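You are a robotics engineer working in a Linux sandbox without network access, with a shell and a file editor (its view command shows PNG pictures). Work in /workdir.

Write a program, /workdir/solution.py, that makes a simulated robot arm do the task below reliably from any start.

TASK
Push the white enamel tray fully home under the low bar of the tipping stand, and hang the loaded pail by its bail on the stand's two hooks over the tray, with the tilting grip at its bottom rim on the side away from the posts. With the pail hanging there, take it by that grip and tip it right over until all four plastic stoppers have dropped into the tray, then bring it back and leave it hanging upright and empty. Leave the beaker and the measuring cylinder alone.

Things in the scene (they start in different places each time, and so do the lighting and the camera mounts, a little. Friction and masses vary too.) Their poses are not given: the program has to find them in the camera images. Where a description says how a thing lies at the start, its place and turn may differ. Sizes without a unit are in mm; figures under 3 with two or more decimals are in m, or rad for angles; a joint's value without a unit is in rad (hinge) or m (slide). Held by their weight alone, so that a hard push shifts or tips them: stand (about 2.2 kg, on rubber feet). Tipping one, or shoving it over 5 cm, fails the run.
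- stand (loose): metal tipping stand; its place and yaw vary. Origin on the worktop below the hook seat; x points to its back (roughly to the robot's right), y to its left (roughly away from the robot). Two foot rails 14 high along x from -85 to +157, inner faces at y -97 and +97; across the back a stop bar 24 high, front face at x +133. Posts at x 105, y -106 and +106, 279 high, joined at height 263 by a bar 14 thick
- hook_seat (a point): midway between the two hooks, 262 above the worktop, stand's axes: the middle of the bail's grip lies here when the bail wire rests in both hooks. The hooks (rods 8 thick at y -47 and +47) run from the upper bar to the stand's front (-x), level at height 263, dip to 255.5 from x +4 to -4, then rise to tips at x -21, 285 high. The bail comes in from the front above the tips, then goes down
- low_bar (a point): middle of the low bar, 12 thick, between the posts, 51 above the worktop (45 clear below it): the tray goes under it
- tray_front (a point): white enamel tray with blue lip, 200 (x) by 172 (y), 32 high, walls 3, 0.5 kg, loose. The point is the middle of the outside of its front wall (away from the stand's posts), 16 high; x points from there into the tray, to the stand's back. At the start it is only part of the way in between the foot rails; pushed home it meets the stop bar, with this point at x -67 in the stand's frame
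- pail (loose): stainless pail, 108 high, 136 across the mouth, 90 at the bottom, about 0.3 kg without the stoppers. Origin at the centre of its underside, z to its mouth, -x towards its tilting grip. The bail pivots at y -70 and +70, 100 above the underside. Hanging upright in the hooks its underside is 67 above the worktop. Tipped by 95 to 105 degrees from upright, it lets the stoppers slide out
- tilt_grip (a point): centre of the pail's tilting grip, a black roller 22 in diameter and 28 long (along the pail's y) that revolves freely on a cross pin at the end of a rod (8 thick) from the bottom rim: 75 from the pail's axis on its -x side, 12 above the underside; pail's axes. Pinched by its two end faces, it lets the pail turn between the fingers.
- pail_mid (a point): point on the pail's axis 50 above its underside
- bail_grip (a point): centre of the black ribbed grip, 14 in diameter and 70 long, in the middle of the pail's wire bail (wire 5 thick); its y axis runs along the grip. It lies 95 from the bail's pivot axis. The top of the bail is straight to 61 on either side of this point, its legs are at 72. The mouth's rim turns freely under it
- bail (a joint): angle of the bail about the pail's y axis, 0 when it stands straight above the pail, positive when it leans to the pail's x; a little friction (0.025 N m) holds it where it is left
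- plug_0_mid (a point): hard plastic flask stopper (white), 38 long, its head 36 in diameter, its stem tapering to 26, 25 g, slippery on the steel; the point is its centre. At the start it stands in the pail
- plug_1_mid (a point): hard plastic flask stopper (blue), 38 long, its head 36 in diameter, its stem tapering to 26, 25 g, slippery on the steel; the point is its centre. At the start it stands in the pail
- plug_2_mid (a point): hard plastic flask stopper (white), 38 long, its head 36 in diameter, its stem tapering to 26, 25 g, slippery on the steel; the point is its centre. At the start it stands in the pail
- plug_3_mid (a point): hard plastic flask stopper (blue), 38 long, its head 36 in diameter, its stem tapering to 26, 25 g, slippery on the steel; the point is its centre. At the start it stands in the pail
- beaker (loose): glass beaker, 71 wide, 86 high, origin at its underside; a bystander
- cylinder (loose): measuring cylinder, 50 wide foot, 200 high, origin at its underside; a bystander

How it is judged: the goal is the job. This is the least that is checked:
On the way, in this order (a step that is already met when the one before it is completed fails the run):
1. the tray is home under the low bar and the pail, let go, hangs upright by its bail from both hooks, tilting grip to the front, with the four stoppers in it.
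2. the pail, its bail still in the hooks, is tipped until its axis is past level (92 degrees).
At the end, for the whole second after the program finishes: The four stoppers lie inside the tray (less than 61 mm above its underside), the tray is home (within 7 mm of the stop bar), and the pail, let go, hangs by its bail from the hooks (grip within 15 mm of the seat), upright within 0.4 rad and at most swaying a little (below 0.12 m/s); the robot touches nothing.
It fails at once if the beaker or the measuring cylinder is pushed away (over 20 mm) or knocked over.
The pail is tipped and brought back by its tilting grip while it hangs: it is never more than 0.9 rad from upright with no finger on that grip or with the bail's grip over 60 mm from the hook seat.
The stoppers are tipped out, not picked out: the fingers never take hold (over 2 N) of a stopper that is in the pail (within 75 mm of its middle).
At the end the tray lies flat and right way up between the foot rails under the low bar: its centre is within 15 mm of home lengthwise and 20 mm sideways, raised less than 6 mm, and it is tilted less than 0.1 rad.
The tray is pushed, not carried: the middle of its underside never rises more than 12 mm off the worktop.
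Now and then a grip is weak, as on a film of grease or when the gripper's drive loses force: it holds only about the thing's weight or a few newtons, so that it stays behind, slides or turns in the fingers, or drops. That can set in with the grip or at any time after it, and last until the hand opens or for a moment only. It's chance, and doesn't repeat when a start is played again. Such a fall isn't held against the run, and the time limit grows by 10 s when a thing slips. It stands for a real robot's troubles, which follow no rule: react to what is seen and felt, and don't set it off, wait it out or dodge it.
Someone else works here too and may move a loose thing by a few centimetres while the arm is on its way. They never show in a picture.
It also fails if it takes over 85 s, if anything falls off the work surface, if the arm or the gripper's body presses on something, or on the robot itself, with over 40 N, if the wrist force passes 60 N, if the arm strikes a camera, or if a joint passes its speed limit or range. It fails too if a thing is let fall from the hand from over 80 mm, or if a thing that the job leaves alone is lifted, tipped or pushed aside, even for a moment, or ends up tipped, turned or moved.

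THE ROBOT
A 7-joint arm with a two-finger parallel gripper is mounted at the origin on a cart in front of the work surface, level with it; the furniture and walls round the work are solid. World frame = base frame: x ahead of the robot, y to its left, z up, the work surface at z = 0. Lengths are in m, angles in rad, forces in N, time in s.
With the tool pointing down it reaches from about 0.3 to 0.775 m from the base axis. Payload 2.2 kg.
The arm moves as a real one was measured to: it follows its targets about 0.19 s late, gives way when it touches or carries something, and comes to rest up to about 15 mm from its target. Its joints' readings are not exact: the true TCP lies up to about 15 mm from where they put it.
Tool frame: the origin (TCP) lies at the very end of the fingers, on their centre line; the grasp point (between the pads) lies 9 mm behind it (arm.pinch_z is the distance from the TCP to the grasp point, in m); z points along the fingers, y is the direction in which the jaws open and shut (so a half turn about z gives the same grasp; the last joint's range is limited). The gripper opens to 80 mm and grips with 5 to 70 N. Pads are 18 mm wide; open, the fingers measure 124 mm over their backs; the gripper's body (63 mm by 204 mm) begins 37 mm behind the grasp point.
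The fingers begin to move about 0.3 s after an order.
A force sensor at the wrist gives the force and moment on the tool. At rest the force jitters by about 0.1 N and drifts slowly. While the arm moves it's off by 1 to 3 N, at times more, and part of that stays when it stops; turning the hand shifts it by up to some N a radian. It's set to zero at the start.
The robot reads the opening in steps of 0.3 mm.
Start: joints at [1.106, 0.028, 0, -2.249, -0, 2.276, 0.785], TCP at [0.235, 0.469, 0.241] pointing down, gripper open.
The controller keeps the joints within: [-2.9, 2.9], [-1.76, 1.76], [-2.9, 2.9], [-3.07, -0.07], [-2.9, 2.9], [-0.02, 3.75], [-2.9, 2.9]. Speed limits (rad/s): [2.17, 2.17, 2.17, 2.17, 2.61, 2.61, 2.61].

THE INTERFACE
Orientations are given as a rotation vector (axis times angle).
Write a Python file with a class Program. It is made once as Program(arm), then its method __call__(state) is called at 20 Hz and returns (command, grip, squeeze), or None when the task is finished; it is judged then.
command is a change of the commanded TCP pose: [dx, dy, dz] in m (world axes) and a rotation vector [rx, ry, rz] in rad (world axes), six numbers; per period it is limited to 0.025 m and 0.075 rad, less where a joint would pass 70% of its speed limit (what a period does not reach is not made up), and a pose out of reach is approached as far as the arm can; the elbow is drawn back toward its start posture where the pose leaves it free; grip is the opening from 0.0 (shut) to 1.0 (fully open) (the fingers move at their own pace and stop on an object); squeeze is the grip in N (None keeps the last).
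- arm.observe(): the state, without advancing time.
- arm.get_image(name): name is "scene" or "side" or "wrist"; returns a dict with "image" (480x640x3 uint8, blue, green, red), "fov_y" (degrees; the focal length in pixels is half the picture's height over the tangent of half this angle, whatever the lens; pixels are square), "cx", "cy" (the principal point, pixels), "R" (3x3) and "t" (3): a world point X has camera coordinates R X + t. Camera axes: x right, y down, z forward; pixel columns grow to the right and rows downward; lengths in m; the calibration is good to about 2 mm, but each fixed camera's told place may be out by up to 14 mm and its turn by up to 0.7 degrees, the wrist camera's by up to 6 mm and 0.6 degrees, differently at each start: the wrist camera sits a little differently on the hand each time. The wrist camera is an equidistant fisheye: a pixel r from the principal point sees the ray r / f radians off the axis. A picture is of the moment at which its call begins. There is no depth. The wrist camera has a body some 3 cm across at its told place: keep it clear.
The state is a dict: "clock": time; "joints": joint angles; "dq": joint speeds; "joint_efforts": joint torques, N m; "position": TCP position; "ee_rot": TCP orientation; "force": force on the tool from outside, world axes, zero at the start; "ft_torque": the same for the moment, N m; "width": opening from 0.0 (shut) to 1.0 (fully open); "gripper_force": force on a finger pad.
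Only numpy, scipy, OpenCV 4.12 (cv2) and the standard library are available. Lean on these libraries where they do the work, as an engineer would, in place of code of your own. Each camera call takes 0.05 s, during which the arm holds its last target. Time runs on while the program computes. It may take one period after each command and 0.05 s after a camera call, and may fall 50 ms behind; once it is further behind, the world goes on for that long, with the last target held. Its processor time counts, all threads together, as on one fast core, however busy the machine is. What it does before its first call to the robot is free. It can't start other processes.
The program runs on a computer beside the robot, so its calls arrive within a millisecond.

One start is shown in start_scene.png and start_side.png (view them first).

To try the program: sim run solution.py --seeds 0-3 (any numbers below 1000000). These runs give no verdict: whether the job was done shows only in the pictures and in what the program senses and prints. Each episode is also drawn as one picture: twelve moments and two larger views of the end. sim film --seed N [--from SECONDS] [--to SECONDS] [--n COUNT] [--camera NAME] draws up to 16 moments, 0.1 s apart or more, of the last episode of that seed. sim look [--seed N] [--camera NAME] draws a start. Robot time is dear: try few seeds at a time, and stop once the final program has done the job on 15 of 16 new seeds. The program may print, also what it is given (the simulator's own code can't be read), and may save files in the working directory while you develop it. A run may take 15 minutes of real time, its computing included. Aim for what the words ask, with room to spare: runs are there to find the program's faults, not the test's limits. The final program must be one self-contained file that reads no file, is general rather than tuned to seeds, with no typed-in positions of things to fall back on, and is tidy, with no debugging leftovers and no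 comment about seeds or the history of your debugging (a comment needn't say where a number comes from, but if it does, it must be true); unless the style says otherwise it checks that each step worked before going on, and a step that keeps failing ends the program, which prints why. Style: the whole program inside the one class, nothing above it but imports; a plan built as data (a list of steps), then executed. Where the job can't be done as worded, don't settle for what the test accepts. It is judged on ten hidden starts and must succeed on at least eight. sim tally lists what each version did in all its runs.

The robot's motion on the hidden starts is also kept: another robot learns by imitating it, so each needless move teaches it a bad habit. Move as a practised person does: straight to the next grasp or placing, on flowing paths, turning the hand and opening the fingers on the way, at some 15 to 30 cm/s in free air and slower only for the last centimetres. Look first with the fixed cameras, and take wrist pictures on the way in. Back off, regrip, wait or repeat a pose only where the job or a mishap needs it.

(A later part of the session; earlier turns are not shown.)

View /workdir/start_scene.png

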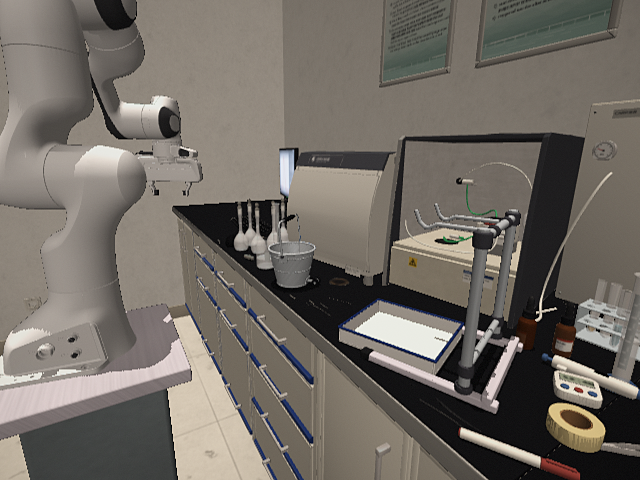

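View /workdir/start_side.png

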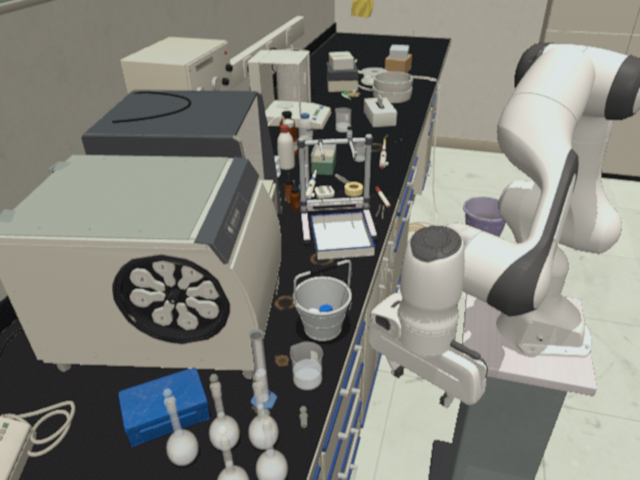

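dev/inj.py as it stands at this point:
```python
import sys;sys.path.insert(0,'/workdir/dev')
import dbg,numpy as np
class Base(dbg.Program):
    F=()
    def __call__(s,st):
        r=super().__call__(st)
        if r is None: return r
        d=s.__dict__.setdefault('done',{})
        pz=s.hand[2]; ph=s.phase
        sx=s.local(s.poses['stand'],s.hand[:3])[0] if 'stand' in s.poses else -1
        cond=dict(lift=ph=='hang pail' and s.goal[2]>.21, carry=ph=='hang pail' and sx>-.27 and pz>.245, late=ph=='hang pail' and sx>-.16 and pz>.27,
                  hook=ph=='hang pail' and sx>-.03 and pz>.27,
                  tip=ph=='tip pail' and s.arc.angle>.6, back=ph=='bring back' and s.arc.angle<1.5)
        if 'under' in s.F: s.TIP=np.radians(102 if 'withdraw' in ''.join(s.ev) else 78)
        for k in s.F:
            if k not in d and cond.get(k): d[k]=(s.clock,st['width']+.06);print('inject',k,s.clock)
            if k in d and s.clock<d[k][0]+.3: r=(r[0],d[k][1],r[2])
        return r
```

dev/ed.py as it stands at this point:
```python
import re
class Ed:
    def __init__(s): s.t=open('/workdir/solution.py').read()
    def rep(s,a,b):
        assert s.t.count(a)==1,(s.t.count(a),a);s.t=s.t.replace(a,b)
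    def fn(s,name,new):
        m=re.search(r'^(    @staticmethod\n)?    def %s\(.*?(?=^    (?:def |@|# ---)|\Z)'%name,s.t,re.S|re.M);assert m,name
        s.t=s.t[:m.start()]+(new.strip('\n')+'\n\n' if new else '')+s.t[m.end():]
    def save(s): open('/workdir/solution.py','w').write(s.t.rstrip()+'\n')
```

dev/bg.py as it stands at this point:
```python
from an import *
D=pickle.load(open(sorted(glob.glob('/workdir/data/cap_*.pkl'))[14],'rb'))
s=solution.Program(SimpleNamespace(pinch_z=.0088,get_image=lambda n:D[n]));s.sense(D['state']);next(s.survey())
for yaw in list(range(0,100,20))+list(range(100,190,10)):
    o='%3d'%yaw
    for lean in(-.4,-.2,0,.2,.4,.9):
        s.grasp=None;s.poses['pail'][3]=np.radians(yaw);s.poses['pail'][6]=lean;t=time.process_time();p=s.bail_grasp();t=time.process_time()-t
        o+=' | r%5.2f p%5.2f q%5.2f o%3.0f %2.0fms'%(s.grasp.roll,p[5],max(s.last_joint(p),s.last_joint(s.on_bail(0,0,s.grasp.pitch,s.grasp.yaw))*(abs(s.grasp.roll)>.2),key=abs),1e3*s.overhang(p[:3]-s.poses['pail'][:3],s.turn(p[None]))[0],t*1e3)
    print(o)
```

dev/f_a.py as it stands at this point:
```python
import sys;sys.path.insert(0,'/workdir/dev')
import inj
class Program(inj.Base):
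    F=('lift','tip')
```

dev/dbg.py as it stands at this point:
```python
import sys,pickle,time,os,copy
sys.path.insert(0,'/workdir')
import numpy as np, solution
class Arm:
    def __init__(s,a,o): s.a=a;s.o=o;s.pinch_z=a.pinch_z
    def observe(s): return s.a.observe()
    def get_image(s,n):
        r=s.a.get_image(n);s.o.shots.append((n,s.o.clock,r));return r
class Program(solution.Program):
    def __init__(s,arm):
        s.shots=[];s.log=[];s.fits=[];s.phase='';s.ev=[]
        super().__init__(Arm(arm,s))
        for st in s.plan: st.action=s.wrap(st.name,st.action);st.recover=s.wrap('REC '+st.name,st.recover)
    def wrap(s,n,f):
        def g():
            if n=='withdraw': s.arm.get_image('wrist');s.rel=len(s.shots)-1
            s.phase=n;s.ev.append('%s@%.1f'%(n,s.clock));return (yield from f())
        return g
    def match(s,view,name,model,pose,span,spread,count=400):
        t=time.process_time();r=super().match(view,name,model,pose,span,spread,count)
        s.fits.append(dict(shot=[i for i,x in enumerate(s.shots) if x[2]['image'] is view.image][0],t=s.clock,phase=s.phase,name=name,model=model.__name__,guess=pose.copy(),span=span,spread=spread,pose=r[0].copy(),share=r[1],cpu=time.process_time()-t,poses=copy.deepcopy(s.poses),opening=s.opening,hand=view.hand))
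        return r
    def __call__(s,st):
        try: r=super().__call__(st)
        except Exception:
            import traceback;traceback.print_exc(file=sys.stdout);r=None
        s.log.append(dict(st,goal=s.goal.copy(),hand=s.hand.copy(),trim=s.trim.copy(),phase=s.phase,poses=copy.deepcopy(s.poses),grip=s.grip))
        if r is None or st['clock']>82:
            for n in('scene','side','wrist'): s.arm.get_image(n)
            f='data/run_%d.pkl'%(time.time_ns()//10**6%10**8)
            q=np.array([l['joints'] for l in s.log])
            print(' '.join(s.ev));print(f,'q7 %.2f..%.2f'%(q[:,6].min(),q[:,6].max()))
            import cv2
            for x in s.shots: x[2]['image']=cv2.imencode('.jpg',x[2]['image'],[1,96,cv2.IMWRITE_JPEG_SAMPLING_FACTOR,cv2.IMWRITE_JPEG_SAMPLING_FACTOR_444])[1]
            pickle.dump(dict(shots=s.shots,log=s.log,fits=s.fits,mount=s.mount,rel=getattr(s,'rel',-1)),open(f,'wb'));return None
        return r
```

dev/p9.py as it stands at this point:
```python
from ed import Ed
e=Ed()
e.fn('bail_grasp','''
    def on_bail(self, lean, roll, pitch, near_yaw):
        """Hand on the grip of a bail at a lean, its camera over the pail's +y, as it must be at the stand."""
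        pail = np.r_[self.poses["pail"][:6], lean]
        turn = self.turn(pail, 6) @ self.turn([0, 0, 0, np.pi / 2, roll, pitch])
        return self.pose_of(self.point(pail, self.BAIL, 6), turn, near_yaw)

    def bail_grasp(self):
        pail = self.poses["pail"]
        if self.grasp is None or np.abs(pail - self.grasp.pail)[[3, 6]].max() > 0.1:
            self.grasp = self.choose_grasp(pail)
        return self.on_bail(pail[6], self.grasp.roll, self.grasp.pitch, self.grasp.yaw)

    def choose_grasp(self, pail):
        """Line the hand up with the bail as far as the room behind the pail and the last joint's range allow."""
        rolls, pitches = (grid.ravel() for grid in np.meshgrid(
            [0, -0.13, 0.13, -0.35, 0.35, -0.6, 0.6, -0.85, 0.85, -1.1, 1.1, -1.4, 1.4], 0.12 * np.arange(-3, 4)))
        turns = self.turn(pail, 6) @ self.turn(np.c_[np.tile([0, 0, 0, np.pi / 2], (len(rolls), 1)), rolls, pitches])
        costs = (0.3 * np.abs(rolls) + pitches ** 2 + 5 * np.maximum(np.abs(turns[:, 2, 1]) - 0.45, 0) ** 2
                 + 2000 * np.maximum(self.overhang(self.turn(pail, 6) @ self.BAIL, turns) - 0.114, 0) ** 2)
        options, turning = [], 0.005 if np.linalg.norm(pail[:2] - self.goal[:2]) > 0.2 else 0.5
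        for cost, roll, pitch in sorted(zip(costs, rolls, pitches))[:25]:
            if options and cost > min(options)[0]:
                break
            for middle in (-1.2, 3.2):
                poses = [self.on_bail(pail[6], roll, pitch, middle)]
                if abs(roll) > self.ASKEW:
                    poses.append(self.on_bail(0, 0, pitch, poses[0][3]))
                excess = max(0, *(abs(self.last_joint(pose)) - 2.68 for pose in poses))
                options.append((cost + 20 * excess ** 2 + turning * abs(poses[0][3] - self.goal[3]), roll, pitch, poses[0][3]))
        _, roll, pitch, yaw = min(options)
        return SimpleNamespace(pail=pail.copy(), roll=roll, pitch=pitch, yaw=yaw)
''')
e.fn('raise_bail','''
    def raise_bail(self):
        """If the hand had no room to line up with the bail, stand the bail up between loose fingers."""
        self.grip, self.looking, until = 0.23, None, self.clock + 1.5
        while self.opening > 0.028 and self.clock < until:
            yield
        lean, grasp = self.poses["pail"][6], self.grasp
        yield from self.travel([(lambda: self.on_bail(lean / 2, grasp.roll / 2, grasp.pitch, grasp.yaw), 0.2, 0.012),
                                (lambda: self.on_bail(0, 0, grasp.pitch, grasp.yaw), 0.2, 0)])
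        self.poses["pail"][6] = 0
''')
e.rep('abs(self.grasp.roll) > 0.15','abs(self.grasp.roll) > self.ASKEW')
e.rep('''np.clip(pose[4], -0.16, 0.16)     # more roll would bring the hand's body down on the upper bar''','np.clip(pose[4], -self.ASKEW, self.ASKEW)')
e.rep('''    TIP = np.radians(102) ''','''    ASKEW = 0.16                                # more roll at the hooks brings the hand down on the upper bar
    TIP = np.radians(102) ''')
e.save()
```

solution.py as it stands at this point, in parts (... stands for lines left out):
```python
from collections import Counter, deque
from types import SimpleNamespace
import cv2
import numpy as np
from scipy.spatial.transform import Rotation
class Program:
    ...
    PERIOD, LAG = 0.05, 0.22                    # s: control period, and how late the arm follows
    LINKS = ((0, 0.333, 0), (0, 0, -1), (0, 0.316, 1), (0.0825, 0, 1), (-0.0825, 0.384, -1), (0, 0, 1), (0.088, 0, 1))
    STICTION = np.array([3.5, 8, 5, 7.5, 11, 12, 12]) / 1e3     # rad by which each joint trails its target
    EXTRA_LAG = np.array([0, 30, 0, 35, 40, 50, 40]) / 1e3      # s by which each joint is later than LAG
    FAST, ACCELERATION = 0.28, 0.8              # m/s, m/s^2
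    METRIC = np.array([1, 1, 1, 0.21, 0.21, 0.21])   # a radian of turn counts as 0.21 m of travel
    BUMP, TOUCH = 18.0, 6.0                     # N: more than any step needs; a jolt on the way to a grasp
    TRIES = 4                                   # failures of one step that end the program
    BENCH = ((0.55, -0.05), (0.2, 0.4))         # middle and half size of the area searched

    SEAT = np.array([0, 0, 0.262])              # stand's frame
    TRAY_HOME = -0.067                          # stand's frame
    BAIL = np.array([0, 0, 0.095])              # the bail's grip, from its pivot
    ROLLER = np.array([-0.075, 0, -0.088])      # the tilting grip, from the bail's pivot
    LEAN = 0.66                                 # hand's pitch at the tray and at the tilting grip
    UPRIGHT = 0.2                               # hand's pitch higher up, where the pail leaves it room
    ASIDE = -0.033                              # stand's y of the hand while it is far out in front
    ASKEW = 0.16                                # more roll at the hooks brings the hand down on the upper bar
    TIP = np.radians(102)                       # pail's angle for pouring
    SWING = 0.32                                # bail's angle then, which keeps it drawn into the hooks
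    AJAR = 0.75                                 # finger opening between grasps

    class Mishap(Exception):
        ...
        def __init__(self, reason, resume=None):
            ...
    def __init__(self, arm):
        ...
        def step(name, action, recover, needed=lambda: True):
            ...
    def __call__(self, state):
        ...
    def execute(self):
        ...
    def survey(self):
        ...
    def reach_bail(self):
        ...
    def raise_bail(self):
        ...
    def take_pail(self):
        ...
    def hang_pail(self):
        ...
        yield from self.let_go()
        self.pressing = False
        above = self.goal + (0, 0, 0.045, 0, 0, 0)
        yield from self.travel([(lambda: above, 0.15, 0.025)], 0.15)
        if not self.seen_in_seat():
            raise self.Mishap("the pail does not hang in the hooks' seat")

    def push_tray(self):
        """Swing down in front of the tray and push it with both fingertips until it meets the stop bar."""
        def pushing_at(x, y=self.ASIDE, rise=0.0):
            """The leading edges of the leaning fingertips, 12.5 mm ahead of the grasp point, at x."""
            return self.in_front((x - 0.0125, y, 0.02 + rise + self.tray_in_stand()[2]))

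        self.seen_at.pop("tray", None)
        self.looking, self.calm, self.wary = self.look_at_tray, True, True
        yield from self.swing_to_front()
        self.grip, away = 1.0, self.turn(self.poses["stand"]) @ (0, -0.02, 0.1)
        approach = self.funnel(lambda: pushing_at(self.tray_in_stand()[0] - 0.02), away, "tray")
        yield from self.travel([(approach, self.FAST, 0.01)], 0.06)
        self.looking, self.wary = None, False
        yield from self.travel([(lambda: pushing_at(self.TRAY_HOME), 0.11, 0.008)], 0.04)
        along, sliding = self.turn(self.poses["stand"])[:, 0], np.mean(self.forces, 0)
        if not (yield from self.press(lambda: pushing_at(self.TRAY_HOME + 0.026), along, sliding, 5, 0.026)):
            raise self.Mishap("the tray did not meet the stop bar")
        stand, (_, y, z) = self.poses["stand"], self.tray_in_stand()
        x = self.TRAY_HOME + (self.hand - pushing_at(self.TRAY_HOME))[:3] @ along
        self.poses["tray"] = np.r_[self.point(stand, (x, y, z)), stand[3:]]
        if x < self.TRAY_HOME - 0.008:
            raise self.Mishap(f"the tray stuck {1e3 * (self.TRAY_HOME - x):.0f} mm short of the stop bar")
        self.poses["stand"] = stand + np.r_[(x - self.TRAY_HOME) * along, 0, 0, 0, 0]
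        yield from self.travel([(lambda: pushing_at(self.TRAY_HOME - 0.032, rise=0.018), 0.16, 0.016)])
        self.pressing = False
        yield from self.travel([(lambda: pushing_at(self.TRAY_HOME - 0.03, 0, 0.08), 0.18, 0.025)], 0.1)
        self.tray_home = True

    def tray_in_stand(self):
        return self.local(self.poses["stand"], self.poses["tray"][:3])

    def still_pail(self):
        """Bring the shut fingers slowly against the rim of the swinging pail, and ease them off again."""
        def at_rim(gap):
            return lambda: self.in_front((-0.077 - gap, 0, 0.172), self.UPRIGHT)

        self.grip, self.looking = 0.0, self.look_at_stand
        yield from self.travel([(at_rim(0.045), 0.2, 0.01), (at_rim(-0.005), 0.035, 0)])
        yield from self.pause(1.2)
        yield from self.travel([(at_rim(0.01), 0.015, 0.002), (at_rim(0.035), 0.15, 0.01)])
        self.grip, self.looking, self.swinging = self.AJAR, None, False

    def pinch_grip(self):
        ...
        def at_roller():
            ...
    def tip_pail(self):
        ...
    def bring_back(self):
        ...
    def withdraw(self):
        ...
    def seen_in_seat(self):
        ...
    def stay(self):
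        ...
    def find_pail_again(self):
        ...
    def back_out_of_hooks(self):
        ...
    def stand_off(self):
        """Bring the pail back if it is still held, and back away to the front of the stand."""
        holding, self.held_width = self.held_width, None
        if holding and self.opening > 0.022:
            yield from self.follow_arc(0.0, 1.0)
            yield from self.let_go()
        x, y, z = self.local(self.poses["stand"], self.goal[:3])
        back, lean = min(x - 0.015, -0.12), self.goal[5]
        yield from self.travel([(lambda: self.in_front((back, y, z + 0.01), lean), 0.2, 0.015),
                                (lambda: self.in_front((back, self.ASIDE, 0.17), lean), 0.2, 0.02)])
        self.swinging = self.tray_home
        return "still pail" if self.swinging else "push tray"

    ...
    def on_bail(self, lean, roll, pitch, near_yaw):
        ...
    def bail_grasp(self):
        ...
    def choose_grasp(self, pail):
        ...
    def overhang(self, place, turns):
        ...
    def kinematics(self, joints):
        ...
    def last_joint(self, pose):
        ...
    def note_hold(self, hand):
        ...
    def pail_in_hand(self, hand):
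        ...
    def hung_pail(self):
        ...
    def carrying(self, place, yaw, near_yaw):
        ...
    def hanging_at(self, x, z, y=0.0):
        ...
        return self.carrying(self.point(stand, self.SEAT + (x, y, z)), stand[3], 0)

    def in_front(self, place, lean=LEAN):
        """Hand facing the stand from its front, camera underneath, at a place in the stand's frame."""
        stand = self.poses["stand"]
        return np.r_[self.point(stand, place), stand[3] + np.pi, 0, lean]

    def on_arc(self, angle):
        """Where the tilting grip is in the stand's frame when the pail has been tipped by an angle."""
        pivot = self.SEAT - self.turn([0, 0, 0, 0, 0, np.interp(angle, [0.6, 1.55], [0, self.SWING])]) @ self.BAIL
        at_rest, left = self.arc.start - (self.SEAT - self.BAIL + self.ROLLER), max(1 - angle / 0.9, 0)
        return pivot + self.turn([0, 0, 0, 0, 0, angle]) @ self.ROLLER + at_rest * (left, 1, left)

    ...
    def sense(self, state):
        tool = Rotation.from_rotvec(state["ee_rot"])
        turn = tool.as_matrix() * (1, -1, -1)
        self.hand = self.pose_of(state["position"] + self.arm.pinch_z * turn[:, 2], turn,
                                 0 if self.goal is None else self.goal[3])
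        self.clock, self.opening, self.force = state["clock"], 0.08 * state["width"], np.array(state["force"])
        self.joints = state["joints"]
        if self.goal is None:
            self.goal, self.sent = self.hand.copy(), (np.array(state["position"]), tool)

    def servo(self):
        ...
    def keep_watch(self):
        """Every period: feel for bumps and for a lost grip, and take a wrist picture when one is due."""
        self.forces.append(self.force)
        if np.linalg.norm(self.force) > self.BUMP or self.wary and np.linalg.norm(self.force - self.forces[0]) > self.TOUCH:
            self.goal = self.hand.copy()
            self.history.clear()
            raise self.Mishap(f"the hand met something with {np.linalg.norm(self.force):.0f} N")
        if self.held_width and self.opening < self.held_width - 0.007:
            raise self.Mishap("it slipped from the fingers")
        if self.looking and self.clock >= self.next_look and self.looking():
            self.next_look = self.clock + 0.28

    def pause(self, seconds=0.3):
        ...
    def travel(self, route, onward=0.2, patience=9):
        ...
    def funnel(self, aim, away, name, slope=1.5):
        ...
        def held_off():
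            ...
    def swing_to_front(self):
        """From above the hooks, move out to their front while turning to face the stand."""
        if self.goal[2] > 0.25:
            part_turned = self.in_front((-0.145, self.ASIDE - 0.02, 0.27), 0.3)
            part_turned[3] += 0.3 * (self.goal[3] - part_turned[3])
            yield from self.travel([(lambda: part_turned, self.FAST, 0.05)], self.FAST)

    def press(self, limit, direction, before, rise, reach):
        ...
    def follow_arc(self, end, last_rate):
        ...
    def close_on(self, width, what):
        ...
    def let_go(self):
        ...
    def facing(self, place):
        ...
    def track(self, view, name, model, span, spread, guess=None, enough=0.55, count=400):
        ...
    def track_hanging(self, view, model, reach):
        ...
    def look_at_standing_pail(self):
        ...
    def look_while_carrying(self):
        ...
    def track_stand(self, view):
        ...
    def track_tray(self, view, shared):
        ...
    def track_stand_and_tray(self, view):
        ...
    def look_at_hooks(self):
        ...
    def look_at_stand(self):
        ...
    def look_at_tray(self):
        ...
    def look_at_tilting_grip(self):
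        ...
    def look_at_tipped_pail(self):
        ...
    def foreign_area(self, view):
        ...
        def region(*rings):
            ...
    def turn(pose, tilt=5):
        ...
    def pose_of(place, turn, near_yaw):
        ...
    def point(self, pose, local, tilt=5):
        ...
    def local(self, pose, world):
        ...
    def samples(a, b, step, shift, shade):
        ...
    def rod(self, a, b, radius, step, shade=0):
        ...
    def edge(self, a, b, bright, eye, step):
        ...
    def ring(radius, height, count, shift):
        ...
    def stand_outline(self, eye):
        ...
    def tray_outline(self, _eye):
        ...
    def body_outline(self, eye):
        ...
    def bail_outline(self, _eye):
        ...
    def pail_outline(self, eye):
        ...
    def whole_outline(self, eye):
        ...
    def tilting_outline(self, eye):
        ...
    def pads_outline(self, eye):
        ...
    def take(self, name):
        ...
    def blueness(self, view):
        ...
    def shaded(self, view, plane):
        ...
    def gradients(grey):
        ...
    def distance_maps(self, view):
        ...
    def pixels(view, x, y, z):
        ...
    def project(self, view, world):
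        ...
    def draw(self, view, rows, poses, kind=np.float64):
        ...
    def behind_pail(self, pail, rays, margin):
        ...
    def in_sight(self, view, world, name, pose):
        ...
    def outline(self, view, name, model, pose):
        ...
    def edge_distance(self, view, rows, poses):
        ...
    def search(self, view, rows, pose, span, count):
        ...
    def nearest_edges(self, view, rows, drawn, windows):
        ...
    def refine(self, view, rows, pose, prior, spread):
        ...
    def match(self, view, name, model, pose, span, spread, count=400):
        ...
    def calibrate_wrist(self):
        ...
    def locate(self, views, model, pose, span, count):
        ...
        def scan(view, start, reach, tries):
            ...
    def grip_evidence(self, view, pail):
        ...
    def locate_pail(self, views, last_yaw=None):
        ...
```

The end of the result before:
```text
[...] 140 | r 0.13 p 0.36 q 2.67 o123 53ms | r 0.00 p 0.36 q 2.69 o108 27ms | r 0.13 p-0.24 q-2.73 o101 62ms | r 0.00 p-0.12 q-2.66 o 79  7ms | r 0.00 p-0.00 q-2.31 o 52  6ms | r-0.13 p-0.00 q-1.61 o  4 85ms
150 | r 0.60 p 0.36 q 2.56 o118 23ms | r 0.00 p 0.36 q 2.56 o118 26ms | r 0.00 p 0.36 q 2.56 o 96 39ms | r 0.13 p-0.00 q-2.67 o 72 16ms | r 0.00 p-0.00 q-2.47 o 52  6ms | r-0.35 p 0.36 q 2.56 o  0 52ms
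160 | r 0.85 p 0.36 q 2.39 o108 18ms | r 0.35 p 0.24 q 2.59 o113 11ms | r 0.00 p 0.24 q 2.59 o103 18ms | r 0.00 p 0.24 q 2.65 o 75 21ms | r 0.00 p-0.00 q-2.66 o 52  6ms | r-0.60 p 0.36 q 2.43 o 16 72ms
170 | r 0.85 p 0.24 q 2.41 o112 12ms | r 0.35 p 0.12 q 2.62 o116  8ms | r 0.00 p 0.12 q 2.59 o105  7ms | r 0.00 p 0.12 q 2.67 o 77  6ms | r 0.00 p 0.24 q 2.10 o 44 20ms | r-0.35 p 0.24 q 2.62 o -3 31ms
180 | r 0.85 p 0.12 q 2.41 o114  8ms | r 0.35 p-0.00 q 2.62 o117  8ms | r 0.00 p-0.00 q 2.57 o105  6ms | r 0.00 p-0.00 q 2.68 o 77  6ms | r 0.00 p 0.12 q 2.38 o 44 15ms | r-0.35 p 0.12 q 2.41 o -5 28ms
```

```bash
cd /workdir; sed -i "s/if r is None or st\['clock'\]>82:/if r is None or st['clock']>82 or np.linalg.norm(st['force'])>30:/" dev/dbg.py
for k in 12 13 14 15; do sim look --seed $k --camera scene; done > /tmp/l.txt; cat /tmp/l.txt; python3 - <<'E'
import pickle,glob,cv2,numpy as np
C=[pickle.load(open(f,'rb')) for f in sorted(glob.glob('/workdir/data/cap_*.pkl'))]
for k,l in zip(range(12,16),open('/tmp/l.txt')):
    r=cv2.imread(l.split()[-1]).astype(float);print(k,np.argmin([np.abs(D['scene']['image']-r).mean() for D in C]))
E
printf "import sys;sys.path.insert(0,'/workdir/dev')\nimport inj\nclass Program(inj.Base):\n    F=('tip','back')\n" > dev/f_a.py; sim run dev/f_a.py --seeds 11
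```

```text
picture: /workdir/pics/look_6.png
picture: /workdir/pics/look_7.png
picture: /workdir/pics/look_8.png
picture: /workdir/pics/look_9.png
12 12
13 15
14 13
15 14
seed 11: ran (17.34 s, 0.14 s of it while the program computed)
  peaks (forces smoothed over 0.04 s; joint_speed as a share of its limit): {'wrist_N': 22.8, 'joint_speed': 0.49}
  printed:
    14.3 s, push tray: the hand met something with 28 N
    15.1 s, push tray: the hand met something with 1 N
    15.4 s, push tray: the hand met something with 0 N
    15.7 s, push tray: the hand met something with 1 N
    Giving up: 'push tray' keeps failing: the hand met something with 1 N
    survey@0.0 reach bail@0.3 take pail@3.6 hang pail@4.6 push tray@10.4 REC push tray@14.3 push tray@15.1 REC push tray@15.1 push tray@15.4 REC push tray@15.4 push tray@15.5 REC push tray@15.7
    data/run_24582839.pkl q7 -1.80..0.79
seed 11 drawn, picture: /workdir/pics/film_34_11.png
1 run
```

```bash
cd /workdir/dev; python3 an.py l '' 12.2 15.6 1; python3 an.py f '' 10 15; python3 an.py p '' 11 15; cd ..; sim film --seed 11 --from 12.6 --to 14.7 --n 8 --camera wrist
```

View /workdir/pics/z.png

```text
12.23 push tray  g [-166.2  -52.7  170.2] h [-154.9  -56.2  206. ] [-7.5  0.4 -5.5] trim [-4.2  1.2  2.6] F [-0.   0.1  0.4] w 79.7 0
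12.28 push tray  g [-165.5  -54.3  158.6] h [-153.7  -58.9  197.1] [-7.4  0.3 -5.3] trim [-4.1  1.1  2.8] F [ 0.5 -0.1  0.9] w 80.0 0
12.38 push tray  g [-168.5  -52.9  147.4] h [-160.4  -58.6  180. ] [-5.2  0.1 -3.7] trim [-4.   1.   2.9] F [-0.5 -0.1  0.2] w 80.0 0
12.43 push tray  g [-171.1  -51.4  136.1] h [-164.4  -59.1  171.4] [-5.1  0.2 -3.7] trim [-3.9  1.   2.9] F [-1.1 -0.2 -0.5] w 80.0 0
12.48 push tray  g [-173.4  -49.8  124.7] h [-167.5  -59.1  163.6] [-4.9  0.2 -3.6] trim [-3.7  0.9  2.9] F [-0.5 -0.3  0.4] w 80.0 0
12.53 push tray  g [-175.3  -48.2  113.6] h [-170.   -58.6  155.9] [-4.6  0.2 -3.4] trim [-3.6  0.8  2.9] F [ 0.1 -0.9  1.2] w 80.0 0
12.58 push tray  g [-174.8  -46.6  103.7] h [-169.3  -57.9  148.4] [-4.3  0.1 -3.1] trim [-3.4  0.7  3. ] F [-0.2  0.3  0.7] w 80.0 0
12.68 push tray  g [-176.8  -45.1   93.5] h [-172.5  -56.6  129.8] [-3.  -0.1 -2.2] trim [-3.2  0.6  3. ] F [ 0.1  0.6 -0.2] w 80.0 0
12.73 push tray  g [-178.4  -43.5   83.6] h [-174.4  -56.9  120.2] [-3.   0.  -2.3] trim [-2.9  0.6  2.9] F [-0.3  0.  -0.8] w 80.0 0
12.78 push tray  g [-179.8  -42.    74.2] h [-176.   -56.8  111.7] [-2.9  0.1 -2.3] trim [-2.6  0.6  2.8] F [-0.6 -0.1 -0.6] w 80.0 0
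12.83 push tray  g [-181.   -40.5   65.2] h [-177.4  -55.5  104.1] [-2.7  0.  -2.2] trim [-2.3  0.5  2.7] F [-0.6 -0.2  0.1] w 80.0 0
12.88 push tray  g [-179.9  -39.3   57.5] h [-175.8  -53.7   97.1] [-2.4 -0.1 -2.1] trim [-1.9  0.5  2.7] F [-0.4  0.5  0.7] w 80.0 0
12.98 push tray  g [-181.2  -38.1   50.5] h [-178.4  -49.3   82.6] [-1.6 -0.3 -1.6] trim [-1.7  0.5  2.5] F [-0.2  0.3  0.4] w 80.0 0
13.03 push tray  g [-182.2  -37.    44.3] h [-179.6  -47.7   75.5] [-1.5 -0.3 -1.5] trim [-1.5  0.4  2.3] F [0.4 0.  0.1] w 80.0 0
13.08 push tray  g [-183.   -36.1   38.6] h [-180.7  -46.2   69. ] [-1.4 -0.2 -1.4] trim [-1.2  0.4  2. ] F [-0.3 -0.5  0.2] w 80.0 0
13.13 push tray  g [-183.7  -35.2   33.7] h [-181.7  -44.8   62.9] [-1.3 -0.2 -1.3] trim [-1.   0.4  1.7] F [-0.3 -0.3  0.5] w 80.0 0
13.18 push tray  g [-184.   -34.5   30.6] h [-182.5  -43.3   57.7] [-1.2 -0.1 -1.2] trim [-0.7  0.3  1.5] F [-0.3  0.5  0.5] w 80.0 0
13.28 push tray  g [-182.8  -34.    27.6] h [-184.1  -40.8   46.3] [-0.8 -0.1 -0.9] trim [-0.5  0.2  1.2] F [-0.5 -0.1  0.1] w 80.0 0
13.33 push tray  g [-180.   -33.7   25.7] h [-184.7  -39.9   41.4] [-0.8  0.  -0.8] trim [-0.3  0.2  1. ] F [-0.7  0.5 -0.3] w 80.0 0
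13.38 push tray  g [-175.5  -33.6   24.8] h [-185.2  -39.    37.2] [-0.7  0.1 -0.7] trim [-0.   0.1  0.8] F [-0.3  0.2 -0.5] w 80.0 0
13.43 push tray  g [-170.   -33.5   24.6] h [-185.2  -38.1   33.7] [-0.6  0.1 -0.6] trim [0.3 0.1 0.5] F [-1.1  0.8 -0.4] w 80.0 0
13.48 push tray  g [-164.5  -33.5   24.4] h [-184.2  -37.2   30.8] [-0.5  0.2 -0.5] trim [0.6 0.  0.3] F [-0.8  0.1 -0.3] w 80.0 0
13.53 push tray  g [-159.   -33.5   24.1] h [-181.9  -36.5   28.6] [-0.4  0.2 -0.4] trim [ 0.8 -0.   0.1] F [-1.1  0.   0.1] w 80.0 0
13.58 push tray  g [-153.5  -33.4   23.9] h [-178.1  -35.8   27.1] [-0.4  0.1 -0.3] trim [ 1.  -0.1 -0. ] F [-0.8 -0.   0. ] w 80.0 0
13.63 push tray  g [-148.   -33.4   23.7] h [-173.2  -35.2   26.1] [-0.4 -0.  -0.2] trim [ 1.1 -0.1 -0.1] F [-0.5 -0.1 -0. ] w 80.0 0
13.68 push tray  g [-142.5  -33.4   23.5] h [-167.6  -34.7   25.6] [-0.3 -0.  -0.1] trim [ 1.1 -0.2 -0.2] F [-0.7 -0.1 -0.2] w 80.0 0
13.73 push tray  g [-137.   -33.3   23.3] h [-162.5  -34.4   25.3] [-0.2 -0.1 -0.1] trim [ 1.2 -0.2 -0.2] F [-4.  -1.6  2. ] w 80.0 2
13.78 push tray  g [-131.5  -33.3   23.1] h [-158.5  -34.4   25.1] [-0.1 -0.1 -0.1] trim [ 1.3 -0.4 -0.3] F [-4.9 -1.1  1.6] w 80.0 2
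13.83 push tray  g [-126.   -33.3   22.9] h [-154.9  -34.2   25.2] [ 0.  -0.1 -0.2] trim [ 1.3 -0.6 -0.3] F [-4.2 -1.1  0.5] w 80.0 2
13.88 push tray  g [-120.5  -33.2   22.7] h [-151.   -34.    25.1] [ 0.1 -0.1 -0.2] trim [ 1.4 -0.9 -0.4] F [-4.1  0.3 -0.1] w 80.0 2
13.93 push tray  g [-115.   -33.2   22.5] h [-146.6  -33.8   25. ] [ 0.3 -0.1 -0.2] trim [ 1.5 -1.2 -0.5] F [-5.3 -0.9  0.9] w 80.0 2
13.98 push tray  g [-109.5  -33.2   22.2] h [-142.2  -33.6   24.8] [ 0.3 -0.1 -0.2] trim [ 1.6 -1.6 -0.5] F [-5.8 -1.1  1.7] w 80.0 3
14.03 push tray  g [-104.   -33.1   22. ] h [-137.8  -33.6   24.6] [ 0.4 -0.1 -0.2] trim [ 1.6 -2.1 -0.6] F [-6.8 -1.7  2.1] w 80.0 3
14.08 push tray  g [-98.5 -33.1  21.8] h [-133.2  -33.7   24.5] [ 0.4 -0.1 -0.2] trim [ 1.7 -2.6 -0.7] F [-6.6 -1.8  1.7] w 80.0 3
14.13 push tray  g [-93.4 -33.1  21.6] h [-128.2  -33.9   24.4] [ 0.4 -0.  -0.2] trim [ 1.9 -3.1 -0.7] F [-6.4 -1.5  1.3] w 80.0 3
14.18 push tray  g [-89.4 -33.1  21.5] h [-122.8  -34.    24.2] [ 0.3 -0.  -0.2] trim [ 2.  -3.6 -0.8] F [-6.1 -1.7  1.6] w 80.0 3
14.23 push tray  g [-86.6 -33.   21.4] h [-117.   -34.1   24.1] [ 0.3 -0.  -0.2] trim [ 2.1 -4.1 -0.9] F [-6.4 -1.7  1.6] w 80.0 3
14.28 REC push tray g [-114.6  -34.3   24.7] h [-112.9  -34.3   23.6] [ 0. -0.  0.] trim [ 2.1 -3.9 -0.8] F [-22.   -9.9  14.5] w 80.0 12
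14.33 REC push tray g [-117.9  -34.3   26.9] h [-112.8  -34.3   23.4] [ 0.3 -0.1 -0.2] trim [ 2.  -3.7 -0.6] F [-19.1  -9.8  11.5] w 80.0 10
14.38 REC push tray g [-120.6  -34.3   31. ] h [-113.   -34.2   23.4] [ 0.4 -0.1 -0.2] trim [ 2.  -3.5 -0.4] F [-15.6  -8.2   9.2] w 80.0 8
14.43 REC push tray g [-122.6  -34.3   37. ] h [-113.8  -34.    23.4] [ 0.5 -0.1 -0.2] trim [ 1.9 -3.4 -0.3] F [-5.4 -3.9  2.3] w 80.0 3
14.48 REC push tray g [-123.8  -34.2   44.9] h [-114.8  -33.5   23.5] [ 0.6 -0.1 -0.2] trim [ 1.8 -3.4 -0.1] F [-0.7 -0.3 -0. ] w 80.0 0
14.53 REC push tray g [-124.3  -34.1   54.5] h [-115.8  -32.9   24.1] [ 0.7 -0.1 -0.1] trim [ 1.6 -3.4  0.1] F [ 0.1 -0.  -0.2] w 80.0 0
14.58 REC push tray g [-124.6  -34.    64.5] h [-116.8  -32.3   25.8] [ 0.5 -0.2 -0. ] trim [ 1.5 -3.2  0.3] F [-0.1 -0.2 -0.7] w 80.0 0
14.63 REC push tray g [-124.9  -33.9   74.5] h [-117.9  -31.2   29.2] [ 0.3 -0.2  0.2] trim [ 1.3 -3.   0.6] F [-0.6  0.1 -0.8] w 80.0 0
14.68 REC push tray g [-125.3  -33.8   84.5] h [-118.8  -29.6   34.6] [ 0.1 -0.1  0.4] trim [ 1.  -2.8  0.9] F [-0.8 -0.2 -0.6] w 80.0 0
14.73 REC push tray g [-125.6  -33.7   94.5] h [-119.3  -27.9   42.2] [-0.  -0.1  0.6] trim [ 0.8 -2.7  1.2] F [-1.4 -0.1 -1.4] w 80.0 0
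14.78 REC push tray g [-125.9  -33.6  104.5] h [-119.5  -26.3   51.5] [-0.1 -0.1  0.8] trim [ 0.5 -2.5  1.5] F [-1.   0.7 -1. ] w 80.0 0
14.83 REC push tray g [-126.2  -33.5  114.5] h [-119.4  -24.9   62.2] [-0.2 -0.2  1. ] trim [ 0.2 -2.4  1.7] F [-1.7  0.5 -0.4] w 80.0 0
14.88 REC push tray g [-126.5  -33.4  124.5] h [-119.   -23.9   73.6] [-0.3 -0.2  1.1] trim [-0.2 -2.2  2. ] F [-1.9  0.4 -0.1] w 80.0 0
14.93 REC push tray g [-126.8  -33.3  134.5] h [-118.5  -23.3   85.4] [-0.3 -0.3  1.2] trim [-0.6 -2.1  2.1] F [-0.8  1.1  0.5] w 80.0 0
14.98 REC push tray g [-127.1  -33.2  144.5] h [-118.   -23.2   97.3] [-0.4 -0.3  1.2] trim [-1.  -1.9  2.2] F [-0.4  0.9  0.2] w 80.0 0
15.03 REC push tray g [-127.5  -33.2  154.5] h [-117.5  -23.5  108.9] [-0.5 -0.3  1.2] trim [-1.3 -1.6  2.3] F [-0.4  0.5  0.5] w 80.0 0
15.08 push tray  g [-128.8  -33.4  162.8] h [-117.1  -24.1  120.2] [-0.5 -0.3  1.2] trim [-1.7 -1.4  2.3] F [-0.1  0.1  0.5] w 80.0 0
15.13 REC push tray g [-118.6  -24.8  132.3] h [-117.   -24.8  131.2] [-0.1 -0.   0. ] trim [-1.7 -1.2  2.4] F [-0.3  0.2  1. ] w 80.0 0
15.18 REC push tray g [-121.9  -24.8  134.5] h [-117.1  -25.5  141.8] [-0.2 -0.1 -0. ] trim [-1.7 -1.   1.2] F [-0.1 -0.1  0.3] w 80.0 0
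15.23 REC push tray g [-125.1  -25.3  138.6] h [-117.7  -26.2  151.6] [-0.3 -0.2 -0.1] trim [-1.5 -0.9 -1.2] F [-0.3 -0.3  1.9] w 80.0 0
15.28 REC push tray g [-127.8  -26.5  144.6] h [-118.6  -26.   158.2] [-0.3 -0.6 -0.1] trim [-1.2 -1.  -4.5] F [-0.2 -0.1  3.5] w 80.0 0
15.33 REC push tray g [-130.   -28.3  152.4] h [-119.8  -26.1  159.6] [-0.3 -0.7 -0.1] trim [-1.  -1.2 -7.9] F [-0.2  0.5  2.4] w 80.0 0
15.38 push tray  g [-133.1  -30.5  158.4] h [-121.2  -27.1  157.3] [-0.3 -0.5 -0.1] trim [ -0.7  -1.3 -10.5] F [-0.4  0.1  0.8] w 80.0 0
15.43 REC push tray g [-124.8  -28.4  155. ] h [-123.2  -28.4  153.8] [-0. -0.  0.] trim [ -0.7  -1.1 -10.4] F [ 0.2 -0.1 -0.3] w 80.0 0
15.48 REC push tray g [-128.2  -28.4  157.2] h [-125.4  -29.7  150.8] [ 0.2  0.3 -0. ] trim [-0.5 -1.1 -9.8] F [-0.2 -0.2 -0.9] w 80.0 0
15.53 push tray  g [-132.6  -29.2  157.9] h [-127.8  -30.6  149. ] [ 0.3  0.6 -0.1] trim [-0.2 -1.4 -9.1] F [-1.   0.1 -0.5] w 80.0 0
15.58 push tray  g [-136.5  -30.   156.7] h [-129.3  -31.   148.2] [ 0.5  0.7 -0. ] trim [ 0.2 -1.9 -8.2] F [-1.3  0.  -0.2] w 80.0 0
10.43  21 hang pail  stand   0.84  616.7 -257.3    5.9 |  -82.4   -0.2   -2.2    0.0  20ms
10.43  21 hang pail  pail    0.66  616.9 -253.6  170.1 |  -83.7   -0.1    1.3   -3.2  12ms
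10.43  21 hang pail  pail  S 0.73  619.1 -250.9  172.3 |  -83.5    0.4  -14.7   -2.1  40ms
11.38  22 push tray  stand   0.61  619.4 -255.4    9.4 |  -81.6   -0.0   -2.1    0.0  20ms
11.38  22 push tray  stand S 0.69  619.5 -255.0   10.3 |  -81.6    0.1   -2.1    0.0  72ms
11.38  22 push tray  tray    0.97  605.1 -103.8    4.8 |  -83.0    0.1   -2.0    0.0   4ms
11.68  23 push tray  stand   0.67  622.4 -253.9   10.9 |  -81.5    0.3   -2.2    0.0   8ms
11.68  23 push tray  stand S 0.71  622.5 -253.8   11.1 |  -81.5    0.3   -2.2    0.0  28ms
11.68  23 push tray  tray    1.00  607.9 -102.7    5.9 |  -83.1    0.4   -2.1    0.0   8ms
11.98  24 push tray  stand   0.82  624.9 -252.3   10.6 |  -81.6    0.5   -2.0    0.0   8ms
11.98  24 push tray  tray    0.98  610.0 -100.6    5.6 |  -83.1    0.3   -2.1    0.0   4ms
12.28  25 push tray  stand   0.84  627.5 -248.0   11.6 |  -81.7    0.7   -2.0    0.0  20ms
12.28  25 push tray  tray    0.98  612.1  -95.9    6.4 |  -83.0    0.5   -2.0    0.0  16ms
12.58  26 push tray  stand   0.68  628.0 -249.5    7.0 |  -81.7    0.3   -2.1    0.0   8ms
12.58  26 push tray  stand S 0.82  628.4 -244.3   10.2 |  -81.4    0.8   -1.7    0.0  28ms
12.58  26 push tray  tray    0.92  612.8  -92.1    6.8 |  -82.9    0.8   -1.7    0.0   8ms
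12.88  27 push tray  tray    0.84  612.5  -89.3    6.6 |  -82.6    0.9   -1.6    0.0  12ms
13.18  28 push tray  tray    0.83  612.4  -89.1    5.8 |  -82.5    1.1   -1.5    0.0   8ms
picture: /workdir/pics/part_3_11.png
```

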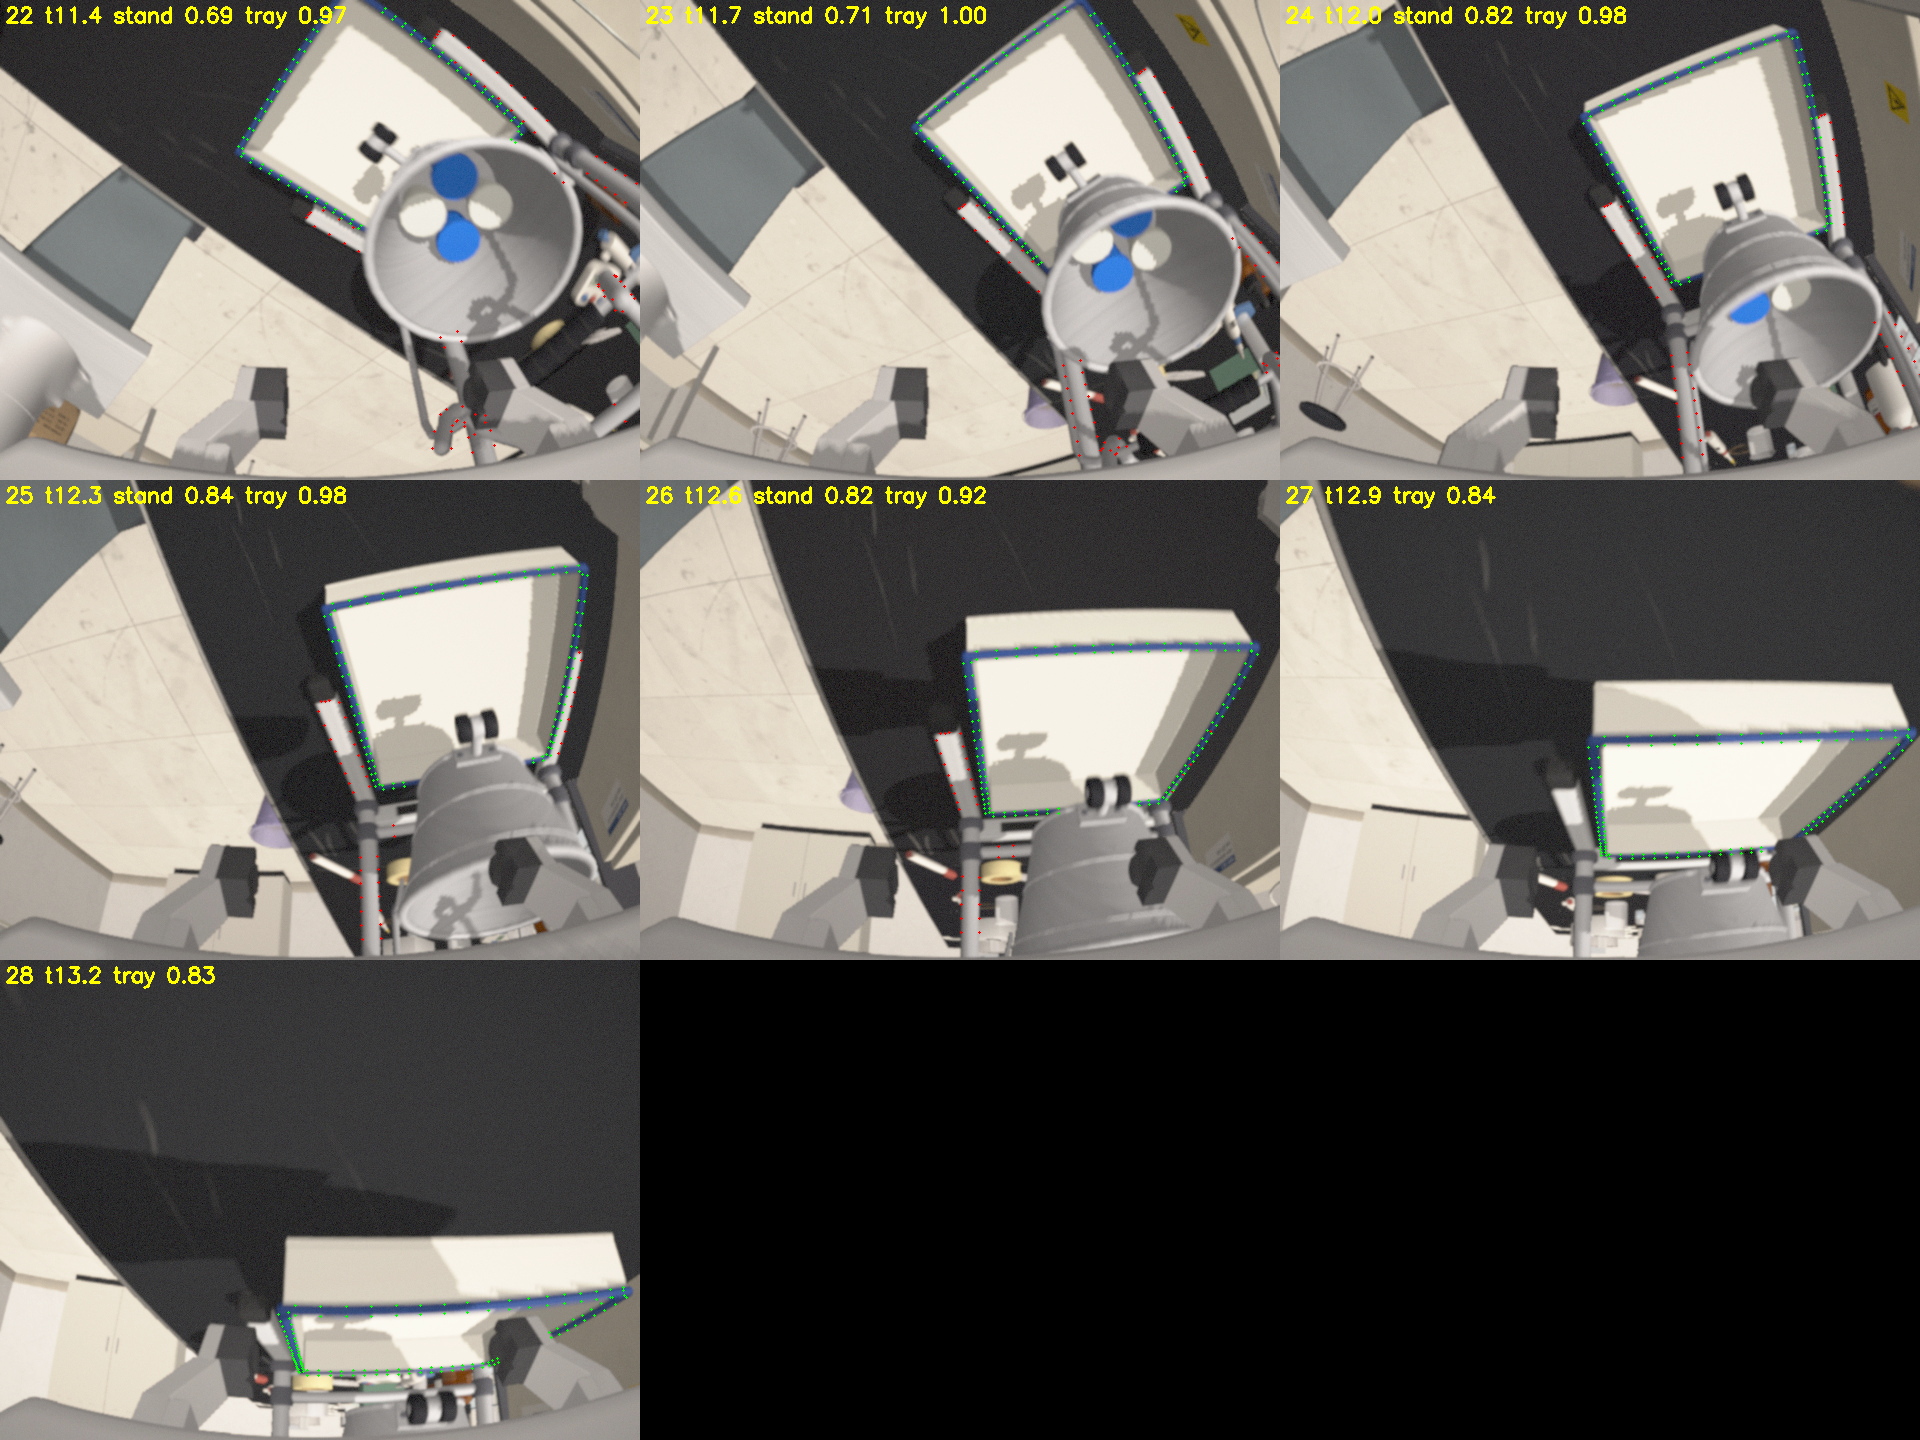

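```bash
cd /workdir/dev && cat > p9.py <<'E'
from ed import Ed
e=Ed()
e.fn('push_tray','''
    def push_tray(self):
        """Swing down in front of the tray and push it with both fingertips until it meets the stop bar."""
        def before_tray():
            x, y, _ = self.tray_in_stand()
            return self.pushing_at(x - 0.017, y / 2)

        self.seen_at.pop("tray", None)
        self.looking, self.calm, self.wary = self.look_at_tray, True, True
        yield from self.swing_to_front()
        self.grip, away = 1.0, self.turn(self.poses["stand"]) @ (0, -0.015, 0.1)
        yield from self.travel([(self.funnel(before_tray, away, "tray"), self.FAST, 0.008)], 0.06)
        self.looking, self.wary = None, False
        yield from self.travel([(lambda: self.pushing_at(self.TRAY_HOME - 0.008), 0.2, 0.008)], 0.07)
        along, sliding = self.turn(self.poses["stand"])[:, 0], np.mean(self.forces, 0)
        if not (yield from self.press(lambda: self.pushing_at(self.TRAY_HOME + 0.026), along, sliding, 5, 0.03)):
            raise self.Mishap("the tray did not meet the stop bar")
        stand, (_, y, z) = self.poses["stand"], self.tray_in_stand()
        beyond = (self.hand - self.pushing_at(self.TRAY_HOME))[:3] @ along
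        self.poses["tray"] = np.r_[self.point(stand, (self.TRAY_HOME + beyond, y, z)), stand[3:]]
        if beyond < -0.012:
            raise self.Mishap(f"the tray stuck {-1e3 * beyond:.0f} mm short of the stop bar")
        self.poses["stand"] = stand + np.r_[beyond * along, 0, 0, 0, 0]
        yield from self.travel([(lambda: self.in_front((-0.112, self.ASIDE, z + 0.038)), 0.16, 0.016)])
        self.pressing = False
        yield from self.travel([(lambda: self.in_front((-0.11, 0, z + 0.1)), 0.18, 0.025)], 0.1)
        self.tray_home = True
''')
e.fn('tray_in_stand','')
e.rep('''    def on_arc(self, angle):''','''    def tray_in_stand(self):
        return self.local(self.poses["stand"], self.poses["tray"][:3])

    def pushing_at(self, x, y=0.0):
        """The fingertips' leading edges at the stand's x: the hand is upright far out, and leans under the pail."""
        share = np.interp(x, [-0.13, self.TRAY_HOME - 0.008], [0, 1])
        place = x - 0.0125, y + self.ASIDE, self.tray_in_stand()[2] + 0.026 - 0.006 * share
        return self.in_front(place, share * self.LEAN)

    def on_arc(self, angle):''')
e.rep('ASIDE = -0.033 ','ASIDE = -0.018 ')
e.rep('self.in_front((-0.145, self.ASIDE - 0.02, 0.27), 0.3)','self.in_front((-0.145, self.ASIDE - 0.02, 0.27), 0)')
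e.rep('''        self.forces.append(self.force)
        if np.linalg''','''        if np.linalg''')
e.rep('''        self.joints = state["joints"]
''','''        self.joints = state["joints"]
        self.forces.append(self.force)
''')
e.rep('''(lambda: self.in_front((back, self.ASIDE, 0.17), lean), 0.2, 0.02)])''','''(lambda: self.in_front((back, self.ASIDE, 0.17), self.UPRIGHT), 0.2, 0.02)])''')
e.rep('''back, lean = min(x - 0.015, -0.12), self.goal[5]''','''back, lean = min(x - 0.015, -0.125), self.goal[5]''')
e.save()
E
python3 p9.py; cd ..; sim run dev/f_a.py --seeds 11
```

```text
seed 11: ran (39.96 s, 0.21 s of it while the program computed)
  peaks (forces smoothed over 0.04 s; joint_speed as a share of its limit): {'wrist_N': 11.4, 'joint_speed': 0.49}
  printed:
    inject tip 18.2333
    19.0 s, tip pail: it slipped from the fingers
    inject back 31.0333
    31.8 s, bring back: it slipped from the fingers
    survey@0.0 reach bail@0.3 take pail@3.7 hang pail@4.7 push tray@10.3 pinch grip@15.8 tip pail@17.6 REC tip pail@19.0 still pail@19.6 pinch grip@24.6 tip pail@26.9 bring back@30.5 REC bring back@31.8 still pail@32.2 withdraw@37.2
    data/run_24986089.pkl q7 -1.80..0.79
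seed 11 drawn, picture: /workdir/pics/film_35_11.png
1 run
```

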